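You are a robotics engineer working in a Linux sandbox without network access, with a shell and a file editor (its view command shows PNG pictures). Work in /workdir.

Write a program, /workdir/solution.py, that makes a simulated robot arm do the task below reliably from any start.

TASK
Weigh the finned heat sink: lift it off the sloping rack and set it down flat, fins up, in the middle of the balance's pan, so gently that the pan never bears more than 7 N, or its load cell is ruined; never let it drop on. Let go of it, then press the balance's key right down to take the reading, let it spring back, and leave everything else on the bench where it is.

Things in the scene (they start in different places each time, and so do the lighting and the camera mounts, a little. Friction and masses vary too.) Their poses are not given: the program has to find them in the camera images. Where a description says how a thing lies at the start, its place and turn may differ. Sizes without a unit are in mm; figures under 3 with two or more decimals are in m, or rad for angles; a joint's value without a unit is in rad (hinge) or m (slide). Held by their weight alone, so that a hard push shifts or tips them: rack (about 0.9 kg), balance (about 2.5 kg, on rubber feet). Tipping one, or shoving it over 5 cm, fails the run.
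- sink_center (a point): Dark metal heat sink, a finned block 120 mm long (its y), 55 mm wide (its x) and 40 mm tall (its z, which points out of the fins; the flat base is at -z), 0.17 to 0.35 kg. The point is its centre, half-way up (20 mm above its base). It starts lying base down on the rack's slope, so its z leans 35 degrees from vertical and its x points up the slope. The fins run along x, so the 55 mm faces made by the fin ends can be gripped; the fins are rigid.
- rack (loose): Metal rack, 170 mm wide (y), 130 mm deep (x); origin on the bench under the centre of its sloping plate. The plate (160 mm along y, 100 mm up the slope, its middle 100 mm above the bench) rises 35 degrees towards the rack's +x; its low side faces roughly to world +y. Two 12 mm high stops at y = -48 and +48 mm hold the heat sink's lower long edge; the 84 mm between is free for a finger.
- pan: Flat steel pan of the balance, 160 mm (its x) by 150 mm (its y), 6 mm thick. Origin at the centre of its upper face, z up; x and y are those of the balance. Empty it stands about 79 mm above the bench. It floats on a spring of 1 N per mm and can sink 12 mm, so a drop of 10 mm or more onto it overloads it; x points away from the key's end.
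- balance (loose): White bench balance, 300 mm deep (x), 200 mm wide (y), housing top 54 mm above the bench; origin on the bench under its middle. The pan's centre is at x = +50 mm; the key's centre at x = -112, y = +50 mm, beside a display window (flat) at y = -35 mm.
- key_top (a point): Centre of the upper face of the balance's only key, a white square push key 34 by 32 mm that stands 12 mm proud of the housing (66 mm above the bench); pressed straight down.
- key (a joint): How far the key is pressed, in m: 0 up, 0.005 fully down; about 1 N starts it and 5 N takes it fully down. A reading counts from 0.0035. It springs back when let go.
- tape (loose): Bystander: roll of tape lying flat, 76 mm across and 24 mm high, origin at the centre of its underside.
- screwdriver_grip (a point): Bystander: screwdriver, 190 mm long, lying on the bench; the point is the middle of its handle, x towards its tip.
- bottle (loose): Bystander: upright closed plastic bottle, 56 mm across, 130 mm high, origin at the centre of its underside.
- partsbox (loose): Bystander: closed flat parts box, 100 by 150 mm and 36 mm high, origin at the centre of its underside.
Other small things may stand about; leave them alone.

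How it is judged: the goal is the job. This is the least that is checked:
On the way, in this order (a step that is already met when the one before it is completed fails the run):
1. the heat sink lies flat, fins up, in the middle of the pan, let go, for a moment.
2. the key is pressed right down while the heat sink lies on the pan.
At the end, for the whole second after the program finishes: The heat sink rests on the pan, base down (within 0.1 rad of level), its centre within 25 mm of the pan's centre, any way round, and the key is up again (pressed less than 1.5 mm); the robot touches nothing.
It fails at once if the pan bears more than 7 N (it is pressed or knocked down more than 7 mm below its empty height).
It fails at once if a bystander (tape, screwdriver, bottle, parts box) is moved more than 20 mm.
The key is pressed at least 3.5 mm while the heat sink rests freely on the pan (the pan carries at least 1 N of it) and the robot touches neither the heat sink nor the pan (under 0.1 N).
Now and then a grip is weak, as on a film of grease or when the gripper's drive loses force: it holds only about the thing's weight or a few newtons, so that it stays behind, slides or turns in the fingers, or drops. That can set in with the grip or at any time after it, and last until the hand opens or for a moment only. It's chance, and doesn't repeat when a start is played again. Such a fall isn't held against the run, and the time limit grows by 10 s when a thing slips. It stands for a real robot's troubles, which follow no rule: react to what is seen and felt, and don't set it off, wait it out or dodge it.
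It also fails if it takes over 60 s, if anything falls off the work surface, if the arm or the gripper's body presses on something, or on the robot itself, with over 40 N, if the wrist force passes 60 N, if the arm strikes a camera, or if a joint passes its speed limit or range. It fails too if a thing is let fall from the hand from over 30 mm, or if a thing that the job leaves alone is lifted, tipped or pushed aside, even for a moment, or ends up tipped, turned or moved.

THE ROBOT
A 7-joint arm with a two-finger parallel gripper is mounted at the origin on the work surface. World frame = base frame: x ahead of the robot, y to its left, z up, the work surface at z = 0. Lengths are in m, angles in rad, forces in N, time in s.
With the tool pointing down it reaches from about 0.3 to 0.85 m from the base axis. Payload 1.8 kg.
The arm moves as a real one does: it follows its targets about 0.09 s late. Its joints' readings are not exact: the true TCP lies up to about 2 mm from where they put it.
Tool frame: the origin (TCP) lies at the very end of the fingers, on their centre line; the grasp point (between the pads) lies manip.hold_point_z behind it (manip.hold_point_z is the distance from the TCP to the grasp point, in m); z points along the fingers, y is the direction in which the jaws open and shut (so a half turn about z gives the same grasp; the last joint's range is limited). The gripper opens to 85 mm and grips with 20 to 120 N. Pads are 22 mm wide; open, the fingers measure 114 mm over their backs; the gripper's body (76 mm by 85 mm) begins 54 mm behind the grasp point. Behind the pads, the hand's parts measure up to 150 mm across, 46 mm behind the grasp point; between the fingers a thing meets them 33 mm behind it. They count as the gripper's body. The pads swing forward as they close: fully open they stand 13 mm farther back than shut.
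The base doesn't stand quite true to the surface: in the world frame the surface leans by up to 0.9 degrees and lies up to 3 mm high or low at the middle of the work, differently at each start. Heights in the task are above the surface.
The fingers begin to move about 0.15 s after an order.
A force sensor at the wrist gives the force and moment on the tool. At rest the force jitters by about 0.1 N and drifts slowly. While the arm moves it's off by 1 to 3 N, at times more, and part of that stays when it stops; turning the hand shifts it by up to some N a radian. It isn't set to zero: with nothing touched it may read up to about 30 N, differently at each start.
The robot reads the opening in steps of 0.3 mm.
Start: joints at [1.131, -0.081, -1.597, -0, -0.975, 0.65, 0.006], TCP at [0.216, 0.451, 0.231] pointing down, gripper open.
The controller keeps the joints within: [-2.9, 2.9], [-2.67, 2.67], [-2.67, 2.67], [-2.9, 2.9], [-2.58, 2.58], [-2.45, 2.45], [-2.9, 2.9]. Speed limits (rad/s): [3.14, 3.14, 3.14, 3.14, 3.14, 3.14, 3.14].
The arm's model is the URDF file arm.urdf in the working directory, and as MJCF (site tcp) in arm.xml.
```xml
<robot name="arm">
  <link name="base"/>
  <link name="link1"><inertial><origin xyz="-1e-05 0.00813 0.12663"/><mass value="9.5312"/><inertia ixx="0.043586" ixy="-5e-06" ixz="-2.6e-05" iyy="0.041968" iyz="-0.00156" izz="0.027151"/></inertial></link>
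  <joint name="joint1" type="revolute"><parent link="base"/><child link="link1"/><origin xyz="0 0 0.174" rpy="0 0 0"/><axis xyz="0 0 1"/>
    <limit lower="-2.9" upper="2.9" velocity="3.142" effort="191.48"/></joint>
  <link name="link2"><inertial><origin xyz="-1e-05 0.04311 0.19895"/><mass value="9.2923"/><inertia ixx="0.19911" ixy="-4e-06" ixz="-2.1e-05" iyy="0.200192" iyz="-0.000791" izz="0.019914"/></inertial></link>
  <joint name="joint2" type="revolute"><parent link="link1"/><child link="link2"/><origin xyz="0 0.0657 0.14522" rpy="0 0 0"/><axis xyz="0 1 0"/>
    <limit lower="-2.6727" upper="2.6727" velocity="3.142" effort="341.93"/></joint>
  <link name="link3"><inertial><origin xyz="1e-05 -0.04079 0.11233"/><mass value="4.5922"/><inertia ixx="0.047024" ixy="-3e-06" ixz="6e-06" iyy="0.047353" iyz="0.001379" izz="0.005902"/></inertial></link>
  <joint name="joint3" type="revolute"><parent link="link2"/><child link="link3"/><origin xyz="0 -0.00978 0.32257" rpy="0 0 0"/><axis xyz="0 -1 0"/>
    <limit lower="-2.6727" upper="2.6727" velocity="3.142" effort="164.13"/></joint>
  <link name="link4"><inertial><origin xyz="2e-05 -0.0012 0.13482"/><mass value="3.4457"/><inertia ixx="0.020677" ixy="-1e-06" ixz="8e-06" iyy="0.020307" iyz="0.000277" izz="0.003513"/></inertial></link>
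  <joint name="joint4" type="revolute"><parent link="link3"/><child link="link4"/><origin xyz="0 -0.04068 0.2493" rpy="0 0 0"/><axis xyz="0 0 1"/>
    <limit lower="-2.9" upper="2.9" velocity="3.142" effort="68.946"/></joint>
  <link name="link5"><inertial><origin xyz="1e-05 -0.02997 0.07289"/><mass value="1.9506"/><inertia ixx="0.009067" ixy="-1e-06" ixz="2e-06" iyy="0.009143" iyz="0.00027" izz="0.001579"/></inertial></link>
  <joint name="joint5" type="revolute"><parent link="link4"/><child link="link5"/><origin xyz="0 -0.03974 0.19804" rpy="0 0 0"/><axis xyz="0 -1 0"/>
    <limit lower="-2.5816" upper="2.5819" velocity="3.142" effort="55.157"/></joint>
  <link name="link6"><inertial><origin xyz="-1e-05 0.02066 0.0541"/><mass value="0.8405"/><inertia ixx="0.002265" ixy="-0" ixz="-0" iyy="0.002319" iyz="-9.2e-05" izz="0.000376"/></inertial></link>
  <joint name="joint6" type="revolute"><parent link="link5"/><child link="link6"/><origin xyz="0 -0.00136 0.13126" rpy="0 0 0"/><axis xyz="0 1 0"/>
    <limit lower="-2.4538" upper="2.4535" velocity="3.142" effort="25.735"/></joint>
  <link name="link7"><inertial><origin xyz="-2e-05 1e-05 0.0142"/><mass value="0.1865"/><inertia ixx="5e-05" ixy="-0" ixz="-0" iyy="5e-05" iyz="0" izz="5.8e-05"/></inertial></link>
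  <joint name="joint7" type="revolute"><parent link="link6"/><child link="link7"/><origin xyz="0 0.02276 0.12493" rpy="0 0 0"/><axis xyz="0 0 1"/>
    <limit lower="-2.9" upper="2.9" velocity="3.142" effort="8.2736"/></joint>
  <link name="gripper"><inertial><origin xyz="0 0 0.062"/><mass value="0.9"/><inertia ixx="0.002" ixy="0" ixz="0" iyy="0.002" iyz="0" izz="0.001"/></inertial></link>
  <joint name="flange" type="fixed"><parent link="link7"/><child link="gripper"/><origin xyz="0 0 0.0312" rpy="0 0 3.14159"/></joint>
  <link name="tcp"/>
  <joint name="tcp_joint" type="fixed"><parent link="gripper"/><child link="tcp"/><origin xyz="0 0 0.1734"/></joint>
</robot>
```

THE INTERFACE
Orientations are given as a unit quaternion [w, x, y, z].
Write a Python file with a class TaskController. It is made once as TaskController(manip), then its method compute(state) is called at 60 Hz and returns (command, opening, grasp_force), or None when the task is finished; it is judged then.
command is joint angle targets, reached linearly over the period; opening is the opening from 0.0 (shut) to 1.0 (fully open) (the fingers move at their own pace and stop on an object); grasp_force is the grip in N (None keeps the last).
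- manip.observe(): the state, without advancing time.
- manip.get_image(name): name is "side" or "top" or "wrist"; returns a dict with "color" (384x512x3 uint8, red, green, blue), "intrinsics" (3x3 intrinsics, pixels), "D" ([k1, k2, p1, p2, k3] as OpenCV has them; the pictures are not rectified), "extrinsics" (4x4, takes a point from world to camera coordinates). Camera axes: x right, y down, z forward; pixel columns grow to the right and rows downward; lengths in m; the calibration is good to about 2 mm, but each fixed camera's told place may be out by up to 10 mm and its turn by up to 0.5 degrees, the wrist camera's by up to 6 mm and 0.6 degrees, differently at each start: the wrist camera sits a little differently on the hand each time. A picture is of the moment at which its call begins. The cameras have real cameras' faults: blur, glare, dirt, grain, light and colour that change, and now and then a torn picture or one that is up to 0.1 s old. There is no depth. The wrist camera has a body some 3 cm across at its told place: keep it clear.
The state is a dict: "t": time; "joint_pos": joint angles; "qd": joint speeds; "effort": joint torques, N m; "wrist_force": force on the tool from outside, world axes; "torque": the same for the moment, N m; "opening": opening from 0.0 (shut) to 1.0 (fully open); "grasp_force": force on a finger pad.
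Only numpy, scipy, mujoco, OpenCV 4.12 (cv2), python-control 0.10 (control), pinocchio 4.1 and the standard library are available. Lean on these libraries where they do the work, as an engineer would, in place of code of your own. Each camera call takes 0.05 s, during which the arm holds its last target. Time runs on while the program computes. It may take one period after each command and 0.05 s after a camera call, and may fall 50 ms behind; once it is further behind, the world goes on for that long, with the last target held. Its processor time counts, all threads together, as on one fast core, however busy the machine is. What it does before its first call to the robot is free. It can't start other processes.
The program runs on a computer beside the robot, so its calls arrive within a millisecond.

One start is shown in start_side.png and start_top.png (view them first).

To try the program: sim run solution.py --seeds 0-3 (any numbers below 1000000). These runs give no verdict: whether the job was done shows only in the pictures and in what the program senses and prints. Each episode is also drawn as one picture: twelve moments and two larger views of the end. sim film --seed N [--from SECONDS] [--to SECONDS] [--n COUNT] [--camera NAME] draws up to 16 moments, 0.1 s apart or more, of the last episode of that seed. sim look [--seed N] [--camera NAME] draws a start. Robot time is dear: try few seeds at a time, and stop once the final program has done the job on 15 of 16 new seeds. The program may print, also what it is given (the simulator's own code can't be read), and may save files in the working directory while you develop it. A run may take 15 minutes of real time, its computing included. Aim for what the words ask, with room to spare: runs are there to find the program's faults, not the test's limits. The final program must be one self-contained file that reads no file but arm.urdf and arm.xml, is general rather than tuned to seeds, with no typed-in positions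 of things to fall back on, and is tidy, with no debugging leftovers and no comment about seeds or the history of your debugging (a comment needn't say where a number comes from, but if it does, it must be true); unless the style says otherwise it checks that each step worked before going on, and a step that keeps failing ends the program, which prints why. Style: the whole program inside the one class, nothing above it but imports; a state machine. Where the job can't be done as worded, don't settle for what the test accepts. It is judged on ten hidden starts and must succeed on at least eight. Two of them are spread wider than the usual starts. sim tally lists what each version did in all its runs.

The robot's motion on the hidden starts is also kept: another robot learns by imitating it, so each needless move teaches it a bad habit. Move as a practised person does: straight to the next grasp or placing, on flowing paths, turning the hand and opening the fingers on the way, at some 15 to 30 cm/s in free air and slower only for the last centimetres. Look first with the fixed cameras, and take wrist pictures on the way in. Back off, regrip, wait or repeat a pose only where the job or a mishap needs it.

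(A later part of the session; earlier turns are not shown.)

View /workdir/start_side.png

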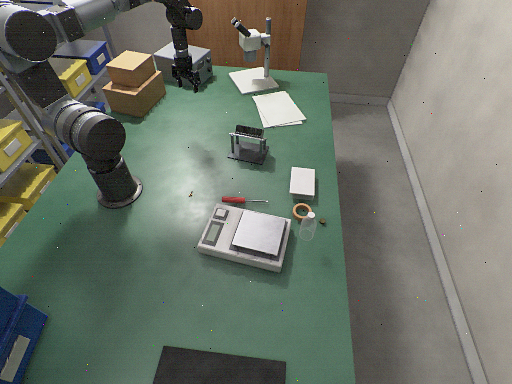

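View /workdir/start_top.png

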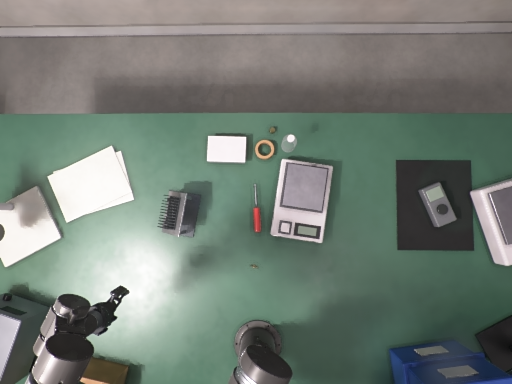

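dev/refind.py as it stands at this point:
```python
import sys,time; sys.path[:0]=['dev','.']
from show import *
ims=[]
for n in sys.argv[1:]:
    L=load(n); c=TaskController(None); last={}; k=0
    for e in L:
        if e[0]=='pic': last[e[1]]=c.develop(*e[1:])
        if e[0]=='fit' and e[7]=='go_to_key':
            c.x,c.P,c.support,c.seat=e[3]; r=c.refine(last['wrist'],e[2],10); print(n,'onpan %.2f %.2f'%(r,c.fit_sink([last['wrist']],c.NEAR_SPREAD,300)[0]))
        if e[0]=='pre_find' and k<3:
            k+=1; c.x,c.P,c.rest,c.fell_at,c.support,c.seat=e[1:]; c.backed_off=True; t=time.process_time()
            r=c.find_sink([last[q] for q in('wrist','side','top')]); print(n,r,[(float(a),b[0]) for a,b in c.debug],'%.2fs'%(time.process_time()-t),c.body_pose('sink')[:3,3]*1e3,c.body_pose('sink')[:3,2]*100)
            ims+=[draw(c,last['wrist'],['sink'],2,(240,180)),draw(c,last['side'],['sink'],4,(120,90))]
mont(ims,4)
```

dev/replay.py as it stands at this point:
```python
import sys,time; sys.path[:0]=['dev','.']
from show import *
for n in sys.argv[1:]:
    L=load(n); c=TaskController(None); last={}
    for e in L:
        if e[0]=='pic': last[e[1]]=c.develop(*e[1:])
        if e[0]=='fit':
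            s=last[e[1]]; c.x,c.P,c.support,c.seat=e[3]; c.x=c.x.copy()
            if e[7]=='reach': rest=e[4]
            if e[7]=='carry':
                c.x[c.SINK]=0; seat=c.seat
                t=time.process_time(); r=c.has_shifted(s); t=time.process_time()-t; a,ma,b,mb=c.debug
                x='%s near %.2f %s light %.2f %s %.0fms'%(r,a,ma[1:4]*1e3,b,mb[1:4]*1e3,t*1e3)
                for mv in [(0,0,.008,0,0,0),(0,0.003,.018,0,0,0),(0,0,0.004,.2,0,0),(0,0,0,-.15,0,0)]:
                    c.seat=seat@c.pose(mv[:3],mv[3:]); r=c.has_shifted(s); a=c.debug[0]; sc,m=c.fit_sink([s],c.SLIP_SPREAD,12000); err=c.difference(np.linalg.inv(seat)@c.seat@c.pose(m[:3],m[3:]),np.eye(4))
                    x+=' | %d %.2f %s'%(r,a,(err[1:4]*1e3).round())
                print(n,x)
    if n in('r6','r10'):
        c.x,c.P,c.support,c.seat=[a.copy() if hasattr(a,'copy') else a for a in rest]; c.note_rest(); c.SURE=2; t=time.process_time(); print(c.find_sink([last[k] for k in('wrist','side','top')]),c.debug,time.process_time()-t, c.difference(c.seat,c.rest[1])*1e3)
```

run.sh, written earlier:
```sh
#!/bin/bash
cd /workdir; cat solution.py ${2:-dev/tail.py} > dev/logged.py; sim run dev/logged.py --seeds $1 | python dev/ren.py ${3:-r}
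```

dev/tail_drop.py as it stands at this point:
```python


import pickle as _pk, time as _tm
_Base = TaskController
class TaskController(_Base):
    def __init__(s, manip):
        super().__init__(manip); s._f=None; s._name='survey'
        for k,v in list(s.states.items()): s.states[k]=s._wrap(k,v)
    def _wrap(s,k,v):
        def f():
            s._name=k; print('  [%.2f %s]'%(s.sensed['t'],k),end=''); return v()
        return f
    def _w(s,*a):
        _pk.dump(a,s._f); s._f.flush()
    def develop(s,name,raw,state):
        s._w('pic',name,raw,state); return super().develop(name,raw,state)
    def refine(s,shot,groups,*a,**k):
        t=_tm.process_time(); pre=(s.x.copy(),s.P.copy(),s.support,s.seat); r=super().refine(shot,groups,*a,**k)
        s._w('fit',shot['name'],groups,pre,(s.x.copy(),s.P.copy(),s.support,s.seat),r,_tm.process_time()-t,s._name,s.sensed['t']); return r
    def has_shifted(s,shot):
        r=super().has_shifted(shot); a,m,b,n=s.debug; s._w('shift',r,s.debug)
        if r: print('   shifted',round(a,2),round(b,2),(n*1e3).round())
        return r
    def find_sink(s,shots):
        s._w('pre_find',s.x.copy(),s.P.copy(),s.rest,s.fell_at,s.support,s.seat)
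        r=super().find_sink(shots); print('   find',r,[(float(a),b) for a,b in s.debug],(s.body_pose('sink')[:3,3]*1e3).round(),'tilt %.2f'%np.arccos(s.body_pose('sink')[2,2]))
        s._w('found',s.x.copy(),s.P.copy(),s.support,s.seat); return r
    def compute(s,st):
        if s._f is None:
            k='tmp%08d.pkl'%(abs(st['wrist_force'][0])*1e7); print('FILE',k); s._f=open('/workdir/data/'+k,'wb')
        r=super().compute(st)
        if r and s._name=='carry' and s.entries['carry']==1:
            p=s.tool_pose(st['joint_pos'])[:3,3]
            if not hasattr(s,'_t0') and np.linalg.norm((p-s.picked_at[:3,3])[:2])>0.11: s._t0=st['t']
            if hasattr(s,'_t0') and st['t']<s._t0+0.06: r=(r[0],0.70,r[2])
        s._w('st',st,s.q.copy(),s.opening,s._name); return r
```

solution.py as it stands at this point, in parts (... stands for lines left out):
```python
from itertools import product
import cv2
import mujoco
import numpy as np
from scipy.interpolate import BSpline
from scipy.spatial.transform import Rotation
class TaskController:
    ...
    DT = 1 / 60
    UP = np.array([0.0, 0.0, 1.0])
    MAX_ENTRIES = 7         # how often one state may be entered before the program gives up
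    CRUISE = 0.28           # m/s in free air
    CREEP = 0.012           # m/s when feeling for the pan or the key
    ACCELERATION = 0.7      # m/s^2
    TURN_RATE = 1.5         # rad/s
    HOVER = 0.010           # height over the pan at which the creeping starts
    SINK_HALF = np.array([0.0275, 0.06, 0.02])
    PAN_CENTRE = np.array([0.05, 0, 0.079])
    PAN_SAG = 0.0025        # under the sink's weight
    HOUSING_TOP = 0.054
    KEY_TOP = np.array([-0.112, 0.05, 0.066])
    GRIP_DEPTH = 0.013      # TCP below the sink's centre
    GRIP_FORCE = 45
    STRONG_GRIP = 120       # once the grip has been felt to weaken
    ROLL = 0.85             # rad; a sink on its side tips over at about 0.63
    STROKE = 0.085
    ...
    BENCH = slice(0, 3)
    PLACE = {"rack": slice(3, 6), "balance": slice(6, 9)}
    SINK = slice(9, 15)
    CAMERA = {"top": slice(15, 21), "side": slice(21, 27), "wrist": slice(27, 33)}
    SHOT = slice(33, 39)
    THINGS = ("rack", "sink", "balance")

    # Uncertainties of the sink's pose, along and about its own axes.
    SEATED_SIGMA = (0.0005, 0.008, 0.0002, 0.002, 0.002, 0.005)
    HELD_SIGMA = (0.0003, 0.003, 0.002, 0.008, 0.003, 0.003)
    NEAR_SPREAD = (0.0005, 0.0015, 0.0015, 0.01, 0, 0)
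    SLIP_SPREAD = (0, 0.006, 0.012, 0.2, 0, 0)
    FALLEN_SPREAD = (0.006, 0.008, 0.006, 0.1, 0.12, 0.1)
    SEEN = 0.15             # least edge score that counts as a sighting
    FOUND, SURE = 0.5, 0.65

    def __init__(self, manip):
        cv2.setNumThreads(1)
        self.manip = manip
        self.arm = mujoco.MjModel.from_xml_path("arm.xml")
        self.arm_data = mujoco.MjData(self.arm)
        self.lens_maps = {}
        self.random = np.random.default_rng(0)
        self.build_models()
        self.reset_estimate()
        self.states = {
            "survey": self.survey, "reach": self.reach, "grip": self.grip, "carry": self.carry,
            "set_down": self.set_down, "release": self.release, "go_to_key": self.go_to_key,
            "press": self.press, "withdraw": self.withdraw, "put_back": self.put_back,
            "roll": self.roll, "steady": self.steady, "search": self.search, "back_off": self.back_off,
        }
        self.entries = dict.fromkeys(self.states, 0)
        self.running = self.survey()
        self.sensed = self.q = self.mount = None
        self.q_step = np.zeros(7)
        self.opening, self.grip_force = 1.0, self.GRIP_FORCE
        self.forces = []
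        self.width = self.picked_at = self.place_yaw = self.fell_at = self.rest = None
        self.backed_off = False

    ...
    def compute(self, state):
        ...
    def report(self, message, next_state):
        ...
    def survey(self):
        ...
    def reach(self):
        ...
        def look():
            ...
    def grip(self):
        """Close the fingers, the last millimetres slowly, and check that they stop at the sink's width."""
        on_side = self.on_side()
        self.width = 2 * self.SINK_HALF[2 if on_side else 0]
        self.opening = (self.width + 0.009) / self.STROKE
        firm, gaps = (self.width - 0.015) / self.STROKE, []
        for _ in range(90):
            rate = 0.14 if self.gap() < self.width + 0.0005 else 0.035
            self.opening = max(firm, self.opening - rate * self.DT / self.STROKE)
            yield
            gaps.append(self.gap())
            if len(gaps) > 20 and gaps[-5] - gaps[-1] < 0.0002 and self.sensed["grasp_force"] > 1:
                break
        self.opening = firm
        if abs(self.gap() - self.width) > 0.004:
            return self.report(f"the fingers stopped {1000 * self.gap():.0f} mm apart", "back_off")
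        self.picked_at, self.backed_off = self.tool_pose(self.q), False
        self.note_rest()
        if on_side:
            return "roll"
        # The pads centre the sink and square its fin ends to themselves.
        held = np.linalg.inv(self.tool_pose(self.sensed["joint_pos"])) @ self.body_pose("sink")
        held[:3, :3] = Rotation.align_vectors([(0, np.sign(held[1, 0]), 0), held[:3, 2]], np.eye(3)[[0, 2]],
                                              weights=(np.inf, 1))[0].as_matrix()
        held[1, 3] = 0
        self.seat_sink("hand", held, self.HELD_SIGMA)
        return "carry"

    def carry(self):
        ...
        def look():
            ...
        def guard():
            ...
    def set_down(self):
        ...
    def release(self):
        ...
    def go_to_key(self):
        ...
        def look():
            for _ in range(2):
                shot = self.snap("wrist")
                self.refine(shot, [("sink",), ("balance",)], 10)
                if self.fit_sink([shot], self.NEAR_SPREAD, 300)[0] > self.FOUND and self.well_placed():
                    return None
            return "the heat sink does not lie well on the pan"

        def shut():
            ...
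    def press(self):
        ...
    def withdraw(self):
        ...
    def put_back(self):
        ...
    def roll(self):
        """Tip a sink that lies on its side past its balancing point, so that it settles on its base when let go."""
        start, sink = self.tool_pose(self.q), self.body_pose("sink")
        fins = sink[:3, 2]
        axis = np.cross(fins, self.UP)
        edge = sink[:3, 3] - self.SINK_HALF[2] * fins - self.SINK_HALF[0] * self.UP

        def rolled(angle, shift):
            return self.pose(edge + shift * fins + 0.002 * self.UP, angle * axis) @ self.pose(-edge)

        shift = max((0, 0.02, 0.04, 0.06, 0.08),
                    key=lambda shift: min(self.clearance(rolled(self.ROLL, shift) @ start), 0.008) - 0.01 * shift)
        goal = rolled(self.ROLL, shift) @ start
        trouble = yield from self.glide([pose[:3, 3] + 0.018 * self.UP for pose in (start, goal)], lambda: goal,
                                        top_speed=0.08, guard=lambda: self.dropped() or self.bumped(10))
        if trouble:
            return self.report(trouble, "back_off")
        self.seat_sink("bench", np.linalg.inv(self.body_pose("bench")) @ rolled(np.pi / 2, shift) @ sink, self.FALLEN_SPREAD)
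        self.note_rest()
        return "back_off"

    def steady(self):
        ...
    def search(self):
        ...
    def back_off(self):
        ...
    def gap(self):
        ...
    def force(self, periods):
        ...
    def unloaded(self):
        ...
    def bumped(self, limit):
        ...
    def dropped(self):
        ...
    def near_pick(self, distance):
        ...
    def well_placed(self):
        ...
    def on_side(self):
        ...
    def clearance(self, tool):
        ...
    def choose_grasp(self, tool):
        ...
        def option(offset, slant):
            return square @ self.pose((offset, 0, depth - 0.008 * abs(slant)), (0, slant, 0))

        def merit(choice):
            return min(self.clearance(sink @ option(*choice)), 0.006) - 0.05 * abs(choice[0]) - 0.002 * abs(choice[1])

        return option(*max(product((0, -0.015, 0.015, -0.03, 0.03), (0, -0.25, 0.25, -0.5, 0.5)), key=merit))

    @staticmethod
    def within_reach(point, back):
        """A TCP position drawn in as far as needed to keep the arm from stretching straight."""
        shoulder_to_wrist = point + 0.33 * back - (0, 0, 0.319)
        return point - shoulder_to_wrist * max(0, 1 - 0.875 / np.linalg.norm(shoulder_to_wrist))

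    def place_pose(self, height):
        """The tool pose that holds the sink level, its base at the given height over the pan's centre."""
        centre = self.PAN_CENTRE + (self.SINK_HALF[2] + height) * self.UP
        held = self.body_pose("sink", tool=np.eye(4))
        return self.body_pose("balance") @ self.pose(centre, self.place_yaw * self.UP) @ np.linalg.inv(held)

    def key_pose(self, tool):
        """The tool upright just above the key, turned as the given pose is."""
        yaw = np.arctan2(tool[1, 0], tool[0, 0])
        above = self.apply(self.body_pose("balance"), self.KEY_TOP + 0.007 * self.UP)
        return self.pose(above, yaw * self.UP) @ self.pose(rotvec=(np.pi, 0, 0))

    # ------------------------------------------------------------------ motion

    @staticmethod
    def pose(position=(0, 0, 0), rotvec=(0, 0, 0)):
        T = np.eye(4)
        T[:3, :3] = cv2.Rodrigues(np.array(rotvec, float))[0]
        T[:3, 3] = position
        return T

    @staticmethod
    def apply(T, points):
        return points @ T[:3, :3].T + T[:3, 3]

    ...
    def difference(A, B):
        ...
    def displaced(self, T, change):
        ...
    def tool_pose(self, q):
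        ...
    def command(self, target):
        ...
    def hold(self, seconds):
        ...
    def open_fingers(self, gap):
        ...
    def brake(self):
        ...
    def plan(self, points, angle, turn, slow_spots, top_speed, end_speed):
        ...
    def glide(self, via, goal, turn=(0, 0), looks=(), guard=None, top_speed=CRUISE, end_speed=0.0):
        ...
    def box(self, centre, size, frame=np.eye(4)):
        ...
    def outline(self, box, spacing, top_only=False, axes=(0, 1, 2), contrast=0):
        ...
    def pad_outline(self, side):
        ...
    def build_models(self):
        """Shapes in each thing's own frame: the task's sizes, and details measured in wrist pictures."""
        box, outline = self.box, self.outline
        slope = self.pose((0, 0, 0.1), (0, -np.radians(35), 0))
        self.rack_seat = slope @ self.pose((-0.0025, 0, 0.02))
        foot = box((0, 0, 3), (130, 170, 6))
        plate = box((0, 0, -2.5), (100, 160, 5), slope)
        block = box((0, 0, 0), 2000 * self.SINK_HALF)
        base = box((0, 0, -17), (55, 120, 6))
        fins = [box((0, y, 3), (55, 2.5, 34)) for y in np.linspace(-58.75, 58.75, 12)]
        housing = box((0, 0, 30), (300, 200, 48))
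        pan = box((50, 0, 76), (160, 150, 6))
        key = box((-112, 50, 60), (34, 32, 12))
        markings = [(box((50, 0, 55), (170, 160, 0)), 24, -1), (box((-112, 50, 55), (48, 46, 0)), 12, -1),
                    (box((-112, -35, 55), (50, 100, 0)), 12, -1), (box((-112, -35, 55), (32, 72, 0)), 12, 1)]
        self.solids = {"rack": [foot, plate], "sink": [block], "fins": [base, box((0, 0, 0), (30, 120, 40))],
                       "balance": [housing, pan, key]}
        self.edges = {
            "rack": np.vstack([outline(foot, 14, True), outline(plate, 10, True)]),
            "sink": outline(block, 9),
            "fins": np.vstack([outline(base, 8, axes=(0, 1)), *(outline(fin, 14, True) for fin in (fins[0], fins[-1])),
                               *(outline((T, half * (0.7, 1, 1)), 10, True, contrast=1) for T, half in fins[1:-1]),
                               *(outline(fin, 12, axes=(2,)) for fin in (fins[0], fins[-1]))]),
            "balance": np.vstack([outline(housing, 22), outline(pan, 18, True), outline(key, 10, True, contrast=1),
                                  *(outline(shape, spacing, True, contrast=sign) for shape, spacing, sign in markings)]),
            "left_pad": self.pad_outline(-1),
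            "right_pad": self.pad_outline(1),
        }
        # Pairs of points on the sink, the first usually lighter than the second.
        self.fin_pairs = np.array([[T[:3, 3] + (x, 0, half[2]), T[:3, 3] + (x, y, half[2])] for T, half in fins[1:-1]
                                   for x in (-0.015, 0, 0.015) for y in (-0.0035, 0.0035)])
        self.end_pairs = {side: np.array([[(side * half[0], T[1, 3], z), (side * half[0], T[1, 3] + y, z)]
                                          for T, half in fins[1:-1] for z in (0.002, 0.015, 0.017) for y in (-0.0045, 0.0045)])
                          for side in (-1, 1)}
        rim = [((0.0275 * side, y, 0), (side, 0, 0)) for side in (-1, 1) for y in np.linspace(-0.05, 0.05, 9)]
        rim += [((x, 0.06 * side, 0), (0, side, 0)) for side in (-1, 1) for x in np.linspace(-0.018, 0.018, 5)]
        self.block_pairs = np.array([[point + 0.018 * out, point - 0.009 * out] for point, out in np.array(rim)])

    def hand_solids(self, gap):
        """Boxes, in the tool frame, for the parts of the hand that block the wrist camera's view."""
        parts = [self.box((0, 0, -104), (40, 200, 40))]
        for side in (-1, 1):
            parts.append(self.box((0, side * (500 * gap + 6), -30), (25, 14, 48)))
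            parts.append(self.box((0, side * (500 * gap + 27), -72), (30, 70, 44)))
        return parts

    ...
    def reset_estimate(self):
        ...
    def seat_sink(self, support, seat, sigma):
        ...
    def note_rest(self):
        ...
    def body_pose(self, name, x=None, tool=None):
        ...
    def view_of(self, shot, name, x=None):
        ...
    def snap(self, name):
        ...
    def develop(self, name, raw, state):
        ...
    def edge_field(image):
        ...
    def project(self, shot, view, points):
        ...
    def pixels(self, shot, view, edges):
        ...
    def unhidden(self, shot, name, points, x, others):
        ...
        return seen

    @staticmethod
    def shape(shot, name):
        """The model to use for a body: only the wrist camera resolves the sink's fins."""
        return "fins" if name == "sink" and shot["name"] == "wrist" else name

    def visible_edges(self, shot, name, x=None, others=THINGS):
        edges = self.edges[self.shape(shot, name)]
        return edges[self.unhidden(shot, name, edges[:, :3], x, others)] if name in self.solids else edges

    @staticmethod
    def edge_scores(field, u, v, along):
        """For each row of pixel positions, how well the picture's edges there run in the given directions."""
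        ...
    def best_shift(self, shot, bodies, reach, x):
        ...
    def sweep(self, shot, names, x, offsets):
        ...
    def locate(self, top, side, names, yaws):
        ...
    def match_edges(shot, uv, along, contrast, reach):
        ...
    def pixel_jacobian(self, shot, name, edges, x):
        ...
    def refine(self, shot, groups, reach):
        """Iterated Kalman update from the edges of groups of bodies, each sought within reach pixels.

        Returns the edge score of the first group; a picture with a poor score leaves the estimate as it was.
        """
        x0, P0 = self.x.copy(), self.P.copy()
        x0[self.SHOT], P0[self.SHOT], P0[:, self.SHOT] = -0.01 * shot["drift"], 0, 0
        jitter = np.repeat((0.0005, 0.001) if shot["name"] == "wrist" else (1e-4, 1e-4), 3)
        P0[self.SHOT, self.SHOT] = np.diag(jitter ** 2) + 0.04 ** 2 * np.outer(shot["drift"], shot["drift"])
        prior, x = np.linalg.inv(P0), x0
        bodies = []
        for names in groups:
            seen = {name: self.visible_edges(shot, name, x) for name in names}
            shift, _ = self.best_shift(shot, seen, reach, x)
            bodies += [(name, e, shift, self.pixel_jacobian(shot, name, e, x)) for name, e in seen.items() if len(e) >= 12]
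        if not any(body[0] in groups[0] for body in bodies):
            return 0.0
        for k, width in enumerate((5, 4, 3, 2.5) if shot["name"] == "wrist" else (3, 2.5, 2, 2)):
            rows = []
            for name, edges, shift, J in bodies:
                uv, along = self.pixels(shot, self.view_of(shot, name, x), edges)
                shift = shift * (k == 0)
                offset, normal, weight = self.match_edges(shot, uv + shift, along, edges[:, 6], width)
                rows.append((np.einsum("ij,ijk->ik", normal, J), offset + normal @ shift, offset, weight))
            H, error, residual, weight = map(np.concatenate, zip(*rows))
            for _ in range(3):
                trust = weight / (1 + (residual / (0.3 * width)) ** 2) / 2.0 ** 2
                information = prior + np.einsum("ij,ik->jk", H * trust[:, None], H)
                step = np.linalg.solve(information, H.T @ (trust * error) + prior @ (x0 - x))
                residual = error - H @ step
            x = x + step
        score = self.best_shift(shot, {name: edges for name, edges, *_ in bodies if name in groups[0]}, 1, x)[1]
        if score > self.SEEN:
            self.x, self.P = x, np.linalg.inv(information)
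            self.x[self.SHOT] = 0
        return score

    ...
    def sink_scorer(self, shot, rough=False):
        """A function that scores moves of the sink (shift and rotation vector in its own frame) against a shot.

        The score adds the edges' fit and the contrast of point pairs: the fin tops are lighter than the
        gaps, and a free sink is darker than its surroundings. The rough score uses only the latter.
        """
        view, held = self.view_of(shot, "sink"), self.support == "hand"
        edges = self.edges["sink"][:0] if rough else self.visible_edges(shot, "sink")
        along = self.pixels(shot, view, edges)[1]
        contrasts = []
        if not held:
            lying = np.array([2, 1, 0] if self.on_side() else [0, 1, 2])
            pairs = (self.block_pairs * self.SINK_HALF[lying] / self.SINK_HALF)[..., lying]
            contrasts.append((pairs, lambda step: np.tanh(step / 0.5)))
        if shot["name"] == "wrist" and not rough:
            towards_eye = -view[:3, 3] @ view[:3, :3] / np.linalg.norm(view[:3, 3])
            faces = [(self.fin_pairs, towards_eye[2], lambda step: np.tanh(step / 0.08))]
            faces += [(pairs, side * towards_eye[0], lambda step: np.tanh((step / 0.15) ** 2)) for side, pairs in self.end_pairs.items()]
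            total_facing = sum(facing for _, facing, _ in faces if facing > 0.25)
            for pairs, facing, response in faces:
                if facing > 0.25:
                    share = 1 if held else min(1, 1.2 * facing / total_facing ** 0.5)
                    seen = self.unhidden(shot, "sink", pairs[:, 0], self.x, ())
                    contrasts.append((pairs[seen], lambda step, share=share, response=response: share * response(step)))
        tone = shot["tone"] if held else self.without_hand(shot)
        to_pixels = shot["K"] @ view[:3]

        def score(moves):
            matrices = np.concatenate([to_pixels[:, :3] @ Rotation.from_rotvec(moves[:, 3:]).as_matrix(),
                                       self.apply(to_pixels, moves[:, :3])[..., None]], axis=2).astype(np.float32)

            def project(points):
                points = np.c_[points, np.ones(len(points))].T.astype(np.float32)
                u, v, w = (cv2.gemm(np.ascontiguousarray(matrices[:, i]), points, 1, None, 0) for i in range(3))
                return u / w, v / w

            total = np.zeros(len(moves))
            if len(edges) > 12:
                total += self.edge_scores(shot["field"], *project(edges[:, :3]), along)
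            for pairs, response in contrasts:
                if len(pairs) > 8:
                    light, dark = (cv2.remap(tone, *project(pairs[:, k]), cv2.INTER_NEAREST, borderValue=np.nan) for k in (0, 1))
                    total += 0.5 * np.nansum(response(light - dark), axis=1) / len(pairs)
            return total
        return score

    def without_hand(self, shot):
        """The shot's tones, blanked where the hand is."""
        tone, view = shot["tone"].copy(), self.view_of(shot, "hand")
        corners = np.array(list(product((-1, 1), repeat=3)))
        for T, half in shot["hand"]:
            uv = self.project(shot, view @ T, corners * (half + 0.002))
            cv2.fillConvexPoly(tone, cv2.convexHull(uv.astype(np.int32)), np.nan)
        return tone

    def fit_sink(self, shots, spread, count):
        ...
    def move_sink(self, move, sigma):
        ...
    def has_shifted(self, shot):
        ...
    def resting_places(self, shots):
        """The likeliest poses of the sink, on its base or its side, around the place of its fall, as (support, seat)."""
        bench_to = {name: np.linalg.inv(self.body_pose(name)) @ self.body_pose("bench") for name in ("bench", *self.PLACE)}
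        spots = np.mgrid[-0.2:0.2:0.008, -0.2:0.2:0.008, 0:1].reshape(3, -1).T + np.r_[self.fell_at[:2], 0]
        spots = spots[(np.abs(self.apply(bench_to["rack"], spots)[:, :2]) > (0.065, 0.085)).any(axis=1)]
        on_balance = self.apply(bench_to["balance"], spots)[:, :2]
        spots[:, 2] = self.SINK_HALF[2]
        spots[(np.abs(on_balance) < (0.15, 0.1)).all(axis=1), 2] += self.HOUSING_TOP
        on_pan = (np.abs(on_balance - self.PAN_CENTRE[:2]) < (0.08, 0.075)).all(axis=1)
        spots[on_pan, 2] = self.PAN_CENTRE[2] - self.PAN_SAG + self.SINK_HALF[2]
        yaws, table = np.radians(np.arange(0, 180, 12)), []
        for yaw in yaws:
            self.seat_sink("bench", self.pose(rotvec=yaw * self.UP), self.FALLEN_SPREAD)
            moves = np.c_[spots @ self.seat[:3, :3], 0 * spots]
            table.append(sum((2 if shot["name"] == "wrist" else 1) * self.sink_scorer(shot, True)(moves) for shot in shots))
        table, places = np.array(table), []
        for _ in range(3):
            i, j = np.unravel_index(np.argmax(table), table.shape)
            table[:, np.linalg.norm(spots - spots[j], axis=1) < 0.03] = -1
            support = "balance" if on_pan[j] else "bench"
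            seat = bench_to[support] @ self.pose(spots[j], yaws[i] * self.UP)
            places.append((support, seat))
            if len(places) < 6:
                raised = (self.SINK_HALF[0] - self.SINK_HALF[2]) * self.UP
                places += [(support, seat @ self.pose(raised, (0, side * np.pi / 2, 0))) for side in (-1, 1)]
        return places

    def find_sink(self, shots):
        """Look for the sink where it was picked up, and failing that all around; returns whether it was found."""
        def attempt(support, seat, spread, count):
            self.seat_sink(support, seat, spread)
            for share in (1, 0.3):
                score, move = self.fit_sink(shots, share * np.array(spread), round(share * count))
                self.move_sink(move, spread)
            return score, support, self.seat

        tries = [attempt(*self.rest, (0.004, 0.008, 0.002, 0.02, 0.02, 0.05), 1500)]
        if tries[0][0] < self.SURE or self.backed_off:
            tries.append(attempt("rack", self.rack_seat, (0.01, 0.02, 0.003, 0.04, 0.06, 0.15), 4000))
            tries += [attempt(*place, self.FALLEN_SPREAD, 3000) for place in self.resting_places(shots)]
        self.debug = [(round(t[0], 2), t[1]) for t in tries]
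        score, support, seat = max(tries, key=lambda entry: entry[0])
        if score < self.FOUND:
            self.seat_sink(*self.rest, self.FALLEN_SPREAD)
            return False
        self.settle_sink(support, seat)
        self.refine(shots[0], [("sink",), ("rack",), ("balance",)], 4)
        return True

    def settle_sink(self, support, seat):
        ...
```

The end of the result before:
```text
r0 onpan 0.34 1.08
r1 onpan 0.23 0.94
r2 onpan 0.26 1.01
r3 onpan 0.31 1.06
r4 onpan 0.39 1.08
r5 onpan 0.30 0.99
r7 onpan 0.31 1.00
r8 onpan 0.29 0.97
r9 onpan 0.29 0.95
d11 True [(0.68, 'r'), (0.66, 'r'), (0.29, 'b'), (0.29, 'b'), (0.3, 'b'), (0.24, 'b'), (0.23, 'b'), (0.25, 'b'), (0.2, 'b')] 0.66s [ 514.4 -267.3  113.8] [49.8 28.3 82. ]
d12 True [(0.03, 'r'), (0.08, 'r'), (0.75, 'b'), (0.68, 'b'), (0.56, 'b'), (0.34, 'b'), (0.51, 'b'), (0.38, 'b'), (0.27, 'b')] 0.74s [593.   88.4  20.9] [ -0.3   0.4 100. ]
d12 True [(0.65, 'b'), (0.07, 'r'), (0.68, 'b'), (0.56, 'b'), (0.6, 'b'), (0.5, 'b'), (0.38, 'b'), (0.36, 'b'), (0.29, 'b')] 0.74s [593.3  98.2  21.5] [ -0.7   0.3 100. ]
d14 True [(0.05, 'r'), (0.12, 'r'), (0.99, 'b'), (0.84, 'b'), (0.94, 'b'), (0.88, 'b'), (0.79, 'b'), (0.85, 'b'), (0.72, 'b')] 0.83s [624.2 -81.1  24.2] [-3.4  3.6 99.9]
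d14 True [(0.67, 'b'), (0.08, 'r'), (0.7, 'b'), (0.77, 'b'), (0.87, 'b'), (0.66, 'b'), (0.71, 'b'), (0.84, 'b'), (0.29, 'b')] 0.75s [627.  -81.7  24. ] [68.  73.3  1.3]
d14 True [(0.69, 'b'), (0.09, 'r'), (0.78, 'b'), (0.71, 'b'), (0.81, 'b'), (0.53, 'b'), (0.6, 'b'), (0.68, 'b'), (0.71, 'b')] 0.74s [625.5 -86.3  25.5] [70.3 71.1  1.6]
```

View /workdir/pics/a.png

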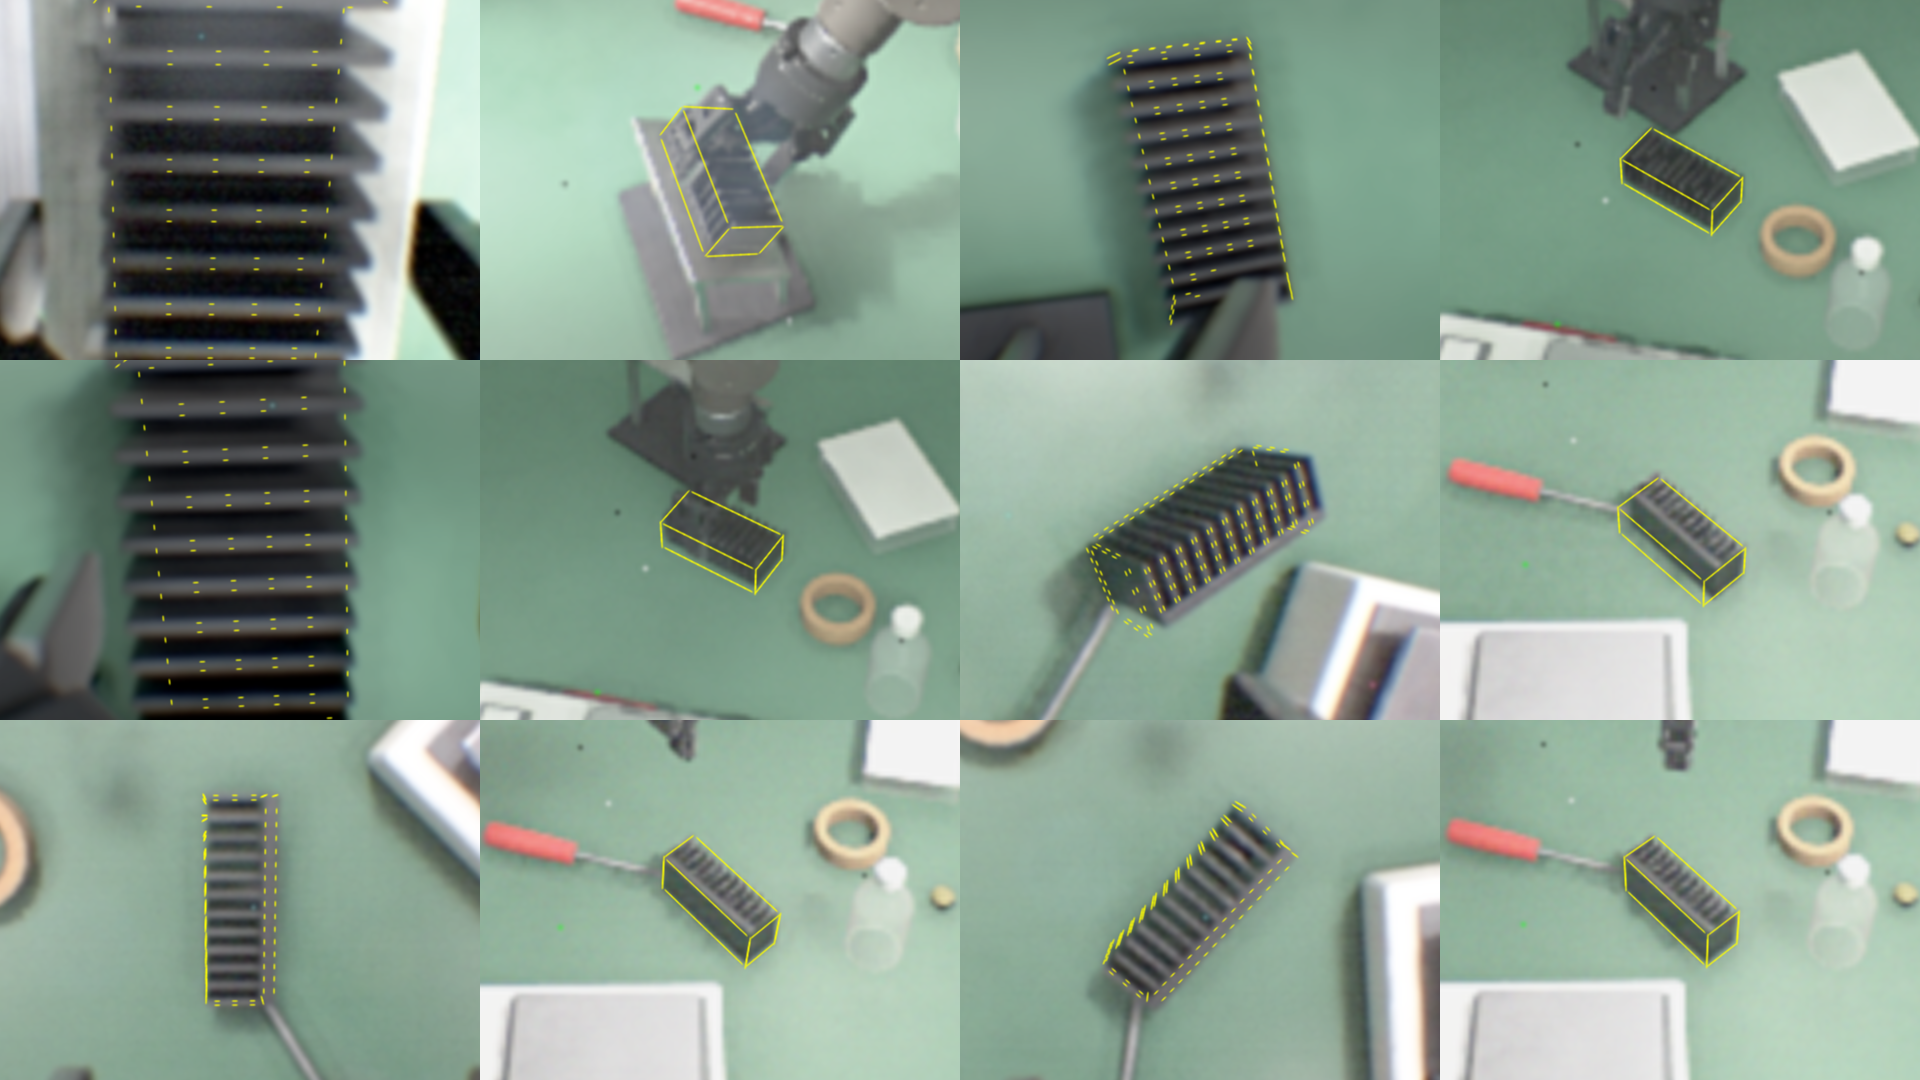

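```bash
cd /workdir; python - <<'E'
s=open('solution.py').read()
def rep(a,b):
    global s
    assert s.count(a)==1,(s.count(a),a); s=s.replace(a,b)
def between(a,b,new):
    global s
    i=s.index(a); j=s.index(b,i) if b else len(s); s=s[:i]+new+s[j:]
rep("base = box((0, 0, -17), (55, 120, 6))","base = box((0, 0, -16), (55, 120, 8))")
rep("box((0, y, 3), (55, 2.5, 34))","box((0, y, 4), (55, 2.5, 32))")
between('''        # Pairs of points on the sink''','''    def hand_solids''','''        self.fin_end_edges = {side: np.array([(side * half[0], T[1, 3] + y * half[1], z, 0, 0, 1, 0) for T, half in fins[1:-1]
                                              for y in (-1, 1) for z in (-0.006, 0.004, 0.014)]) for side in (-1, 1)}

        def stripes(spots):
            """Pairs of points, on a fin and in the gap beside it, at each (x, z)."""
            return np.array([[(x, T[1, 3], z), (x, T[1, 3] + y, z)] for T, _ in fins[1:-1] for x, z in spots for y in (-0.004, 0.004)])

        # Per striped face: its normal, pairs that show stripes, and pairs on the base's rim that show none.
        self.striped_faces = [(self.UP, stripes([(x, 0.02) for x in (-0.021, 0, 0.021)]), stripes([]).reshape(0, 2, 3))]
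        self.striped_faces += [(np.array([side, 0, 0]), stripes([(0.0275 * side, z) for z in (-0.008, 0.004, 0.017)]),
                                stripes([(0.0275 * side, -0.016)])) for side in (-1, 1)]

''')
between('''        contrasts = []
        if not held:''','''        tone = shot["tone"] if held''','''        contrasts = [] if held else [(self.rim_pairs(), 0.5, 0.5)]
        if shot["name"] == "wrist" and not rough:
            facing = [(self.facing(view, normal), *pairs) for normal, *pairs in self.striped_faces]
            facing = [face for face in facing if face[0] > 0.3]
            for amount, striped, plain in facing:
                weight = 0.5 * amount / sum(face[0] for face in facing)
                contrasts += [(pairs[self.unhidden(shot, "sink", pairs[:, 0], self.x, ())], 0.08, share * weight)
                              for pairs, share in ((striped, 1), (plain, -0.5))]
''')
rep("for pairs, response in contrasts:","for pairs, scale, weight in contrasts:")
rep("total += 0.5 * np.nansum(response(light - dark), axis=1)","total += weight * np.nansum(np.tanh((light - dark) / scale), axis=1)")
rep('''    def without_hand(''','''    def rim_pairs(self):
        """Pairs of points just outside and just inside the outline of the sink as it lies."""
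        across = np.eye(3)[2 if self.on_side() else 0]
        length, half = np.eye(3)[1], across @ self.SINK_HALF
        rim = [(side * half * across + y * length, side * across) for side in (-1, 1) for y in np.linspace(-0.05, 0.05, 9)]
        rim += [(x * half * across + side * 0.06 * length, side * length) for side in (-1, 1) for x in np.linspace(-0.6, 0.6, 5)]
        return np.array([(point + 0.018 * out, point - 0.009 * out) for point, out in rim])

    def without_hand(''')
rep('''        edges = self.edges[self.shape(shot, name)]
''','''        edges = self.edges[self.shape(shot, name)]
        if self.shape(shot, name) == "fins":
            sideways = self.facing(self.view_of(shot, name, x), (1, 0, 0))
            if abs(sideways) > 0.4:
                edges = np.vstack([edges, self.fin_end_edges[np.sign(sideways)]])
''')
rep('''    def visible_edges(''','''    @staticmethod
    def facing(view, normal):
        """The cosine between a body's normal and its line of sight to the camera."""
        return -view[:3, 3] @ view[:3, :3] @ normal / np.linalg.norm(view[:3, 3])

    def visible_edges(''')
rep('''            return self.report(f"the fingers stopped''','''            self.felt_on_side = next((bool(k) for k in (0, 2) if abs(self.gap() - 2 * self.SINK_HALF[k]) < 0.003), None)
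            return self.report(f"the fingers stopped''')
rep("self.picked_at, self.backed_off = self.tool_pose(self.q), False","self.picked_at, self.backed_off, self.felt_on_side = self.tool_pose(self.q), False, None")
rep("self.fell_at = self.rest = None","self.fell_at = self.rest = self.felt_on_side = None")
between('''            for share in (1, 0.3):''','''        tries = [attempt''','''            if self.felt_on_side not in (None, self.on_side()):
                return 0.0, support, seat
            for share in (1, 0.6, 0.25):
                score, move = self.fit_sink(shots, share * np.array(spread), round(share * count))
                self.move_sink(move, spread)
                if score < 0.6 * self.FOUND:
                    break
            return score, support, self.seat

''')
rep("FALLEN_SPREAD = (0.006, 0.008, 0.006, 0.1, 0.12, 0.1)","FALLEN_SPREAD = (0.007, 0.009, 0.007, 0.1, 0.1, 0.1)")
rep("for _ in range(3):\n            i, j","for _ in range(2):\n            i, j")
rep('''            if len(places) < 6:
                raised = (self.SINK_HALF[0] - self.SINK_HALF[2]) * self.UP
                places +=''','''            raised = (self.SINK_HALF[0] - self.SINK_HALF[2]) * self.UP
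            places +=''')
rep("self.SINK_HALF[2] * fins - self.SINK_HALF[0] * self.UP","self.SINK_HALF[2] * fins - self.SINK_HALF[0] * self.UP")
rep("axis = np.cross(fins, self.UP)","axis = np.cross(fins, self.UP) / np.linalg.norm(fins[:2])")
rep("FOUND, SURE = 0.5, 0.65","FOUND, SURE = 0.5, 0.62")
open('solution.py','w').write(s)
t=open('dev/tail_drop.py').read().replace("s._t0+0.06: r=(r[0],0.70,r[2])","s._t0+0.16: r=(r[0],0.668,r[2])").replace("s.entries['carry']==1","s.entries['carry']<=2 and s.entries['steady']==0")
open('dev/tail_drop.py','w').write(t)
E
OMP_NUM_THREADS=1 python dev/refind.py r{0,1,2} d11 d12 d14;  OMP_NUM_THREADS=1 python dev/replay.py r{2,4,5,8} | cut -c1-200; dev/run.sh 12-15 dev/tail_drop.py e
```

```text
r0 onpan 0.33 1.00
r1 onpan 0.24 0.85
r2 onpan 0.25 0.93
d11 True [(0.66, 'r'), (0.67, 'r'), (0.25, 'b'), (0.24, 'b'), (0.27, 'b'), (0.25, 'b'), (0.26, 'b'), (0.25, 'b')] 0.56s [ 514.5 -267.3  113.6] [49.8 28.3 82. ]
d12 True [(0.02, 'r'), (0.07, 'r'), (0.76, 'b'), (0.64, 'b'), (0.68, 'b'), (0.32, 'b'), (0.48, 'b'), (0.43, 'b')] 0.91s [593.7  88.3  23.2] [ 0.2  3.8 99.9]
d12 True [(0.67, 'b'), (0.05, 'r'), (0.68, 'b'), (0.66, 'b'), (0.64, 'b'), (0.51, 'b'), (0.46, 'b'), (0.49, 'b')] 0.97s [593.3  98.4  21.5] [ -0.6   0.3 100. ]
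d14 True [(0.05, 'r'), (0.09, 'r'), (0.87, 'b'), (1.01, 'b'), (0.97, 'b'), (0.88, 'b'), (0.99, 'b'), (0.91, 'b')] 0.94s [625.8 -77.6  21.7] [-66.7 -72.8  15.7]
d14 True [(0.66, 'b'), (0.07, 'r'), (0.66, 'b'), (0.82, 'b'), (0.91, 'b'), (0.65, 'b'), (0.81, 'b'), (0.9, 'b')] 0.93s [627.9 -83.   28.9] [68.6 72.7  1.7]
d14 True [(0.7, 'b'), (0.06, 'r'), (0.7, 'b'), (0.84, 'b'), (0.84, 'b'), (0.7, 'b'), (0.83, 'b'), (0.83, 'b')] 0.93s [626.4 -83.6  22.3] [-66.9 -73.3  12. ]
r2 False near 0.51 [ 0.5 -2.6  0.6] light 0.58 [  -6.2   -7.5 -177.9] 19ms | 1 0.30 [  -7.   -9. -173.] | 1 0.31 [   4.   -9. -199.] | 1 0.36 [  -7.   -9. -172.] | 1 0.43 [ -4.  -7. -94.]
r2 False near 0.80 [ 0.7 -2.  -0.3] light 0.83 [ -2.7  -5.1 -83.5] 20ms | 1 0.48 [ -2.  -4. -88.] | 1 0.25 [ -3.  -4. -98.] | 1 0.55 [ -3.  -5. -88.] | 1 0.71 [ -3.  -5. -75.]
r4 False near 0.75 [ -0.6   0.8 -12.2] light 0.76 [ -0.7   1.6 -25.2] 20ms | 1 0.63 [-11.   1.  10.] | 1 0.42 [ -0.   1. -12.] | 1 0.51 [  -4.   -2. -130.] | 0 0.70 [  -3.   -1. -127.]
r4 False near 0.84 [  0.5  -0.2 -13.3] light 0.87 [ -0.   -0.  -46.9] 20ms | 1 0.69 [-10.   0.  -2.] | 1 0.43 [-10.   0.  -1.] | 1 0.57 [-10.   1.  -8.] | 0 0.81 [ -1.  -1. -48.]
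r4 False near 0.83 [  0.1  -0.7 -18.7] light 0.88 [ -0.5  -0.7 -45.8] 31ms | 1 0.66 [-10.   0.  -6.] | 1 0.48 [-10.   0. -12.] | 1 0.61 [  -3.   -1. -149.] | 0 0.82 [ -1.  -1. -62.]
r5 False near 0.78 [-0.5  0.2 -7.4] light 0.83 [-10.2   0.4  24.5] 21ms | 1 0.72 [-10.   1.  13.] | 1 0.47 [-10.   1.  18.] | 1 0.65 [-10.   1.  17.] | 1 0.69 [ -0.   2. -34.]
r5 False near 0.77 [  0.4   1.9 -10.9] light 0.79 [ -0.1   1.9 -30.5] 22ms | 1 0.73 [-10.   1.  15.] | 1 0.40 [-10.   1.  40.] | 1 0.66 [-10.   2.   9.] | 0 0.69 [ -1.   1. -50.]
r5 False near 0.77 [ 0.1  0.9 -4.8] light 0.80 [ -0.2   1.8 -33.6] 20ms | 1 0.71 [-10.   1.   9.] | 1 0.33 [-10.   1.   9.] | 1 0.62 [-10.   1.  19.] | 0 0.73 [ -1.   1. -50.]
r8 False near 0.78 [0.8 2.  2. ] light 0.83 [ -1.7   0.6 -71.6] 23ms | 1 0.74 [ -2.   0. -75.] | 1 0.36 [ -2.   0. -68.] | 1 0.45 [  -5.   -1. -147.] | 0 0.76 [ -2.   0. -84.]
r8 False near 0.86 [ 1.1  1.7 11.5] light 0.88 [1.6 3.3 9.9] 22ms | 0 0.83 [ 1.  2. 17.] | 1 0.40 [ -1.   3. -78.] | 1 0.45 [ 1.  2. 18.] | 0 0.79 [ -2.   1. -82.]
r8 False near 0.80 [0.9 1.6 4. ] light 0.84 [ -1.2   2.  -75. ] 34ms | 1 0.77 [ -1.   2. -72.] | 1 0.39 [ -1.   3. -78.] | 1 0.40 [  -5.   -0. -162.] | 0 0.76 [ -2.   1. -84.]
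seed 12: ran (14.62 s, 0.28 s of it while the program computed)
  peaks (forces smoothed over 0.04 s; joint_speed as a share of its limit): {'wrist_N': 13.21, 'joint_speed': 0.35}
  printed:
      [0.02 reach]  [3.90 grip]  [4.43 carry]   shifted 0.6 0.78 [  0.  -0.  -9. -23.   0.   0.]
    7.3 s: the heat sink has shifted in the fingers -> steady
      [7.33 steady]  [7.48 carry]  [8.40 set_down]  [9.18 release]  [9.48 go_to_key]  [11.33 press]  [12.48 withdraw]13.3 s: the reading is taken -> done
seed 13: ran (14.53 s, 0.3 s of it while the program computed)
  peaks (forces smoothed over 0.04 s; joint_speed as a share of its limit): {'wrist_N': 12.34, 'joint_speed': 0.36}
  printed:
      [0.02 reach]  [3.60 grip]  [4.13 carry]  [8.22 set_down]  [9.05 release]  [9.35 go_to_key]  [11.23 press]  [12.40 withdraw]13.2 s: the reading is taken -> done
seed 14: ran (14.38 s, 0.37 s of it while the program computed)
  peaks (forces smoothed over 0.04 s; joint_speed as a share of its limit): {'wrist_N': 12.93, 'joint_speed': 0.27}
  printed:
      [0.02 reach]  [3.42 grip]  [3.95 carry]  [8.10 set_down]  [8.85 release]  [9.15 go_to_key]  [11.03 press]  [12.25 withdraw]13.1 s: the reading is taken -> done
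seed 15: ran (18.79 s, 0.26 s of it while the program computed)
  peaks (forces smoothed over 0.04 s; joint_speed as a share of its limit): {'wrist_N': 13.04, 'joint_speed': 0.22}
  printed:
      [0.02 reach]  [4.63 grip]  [5.15 carry]   shifted 0.77 0.9 [  0.  -1.  -6. -53.   0.   0.]
    5.6 s: the heat sink has shifted in the fingers -> steady
      [5.63 steady]  [5.78 put_back]  [7.24 search]   find True [(0.72, 'rack')] [ 510. -233.  110.] tilt 0.61
      [7.72 reach]  [8.11 grip]  [8.64 carry]  [11.94 set_down]  [13.11 release]  [13.41 go_to_key]  [15.32 press]  [16.66 withdraw]17.5 s: the reading is taken -> done
seed 12 drawn, picture: /workdir/pics/film_40_12.png
seed 13 drawn, picture: /workdir/pics/film_40_13.png
seed 14 drawn, picture: /workdir/pics/film_40_14.png
seed 15 drawn, picture: /workdir/pics/film_40_15.png
4 run
```

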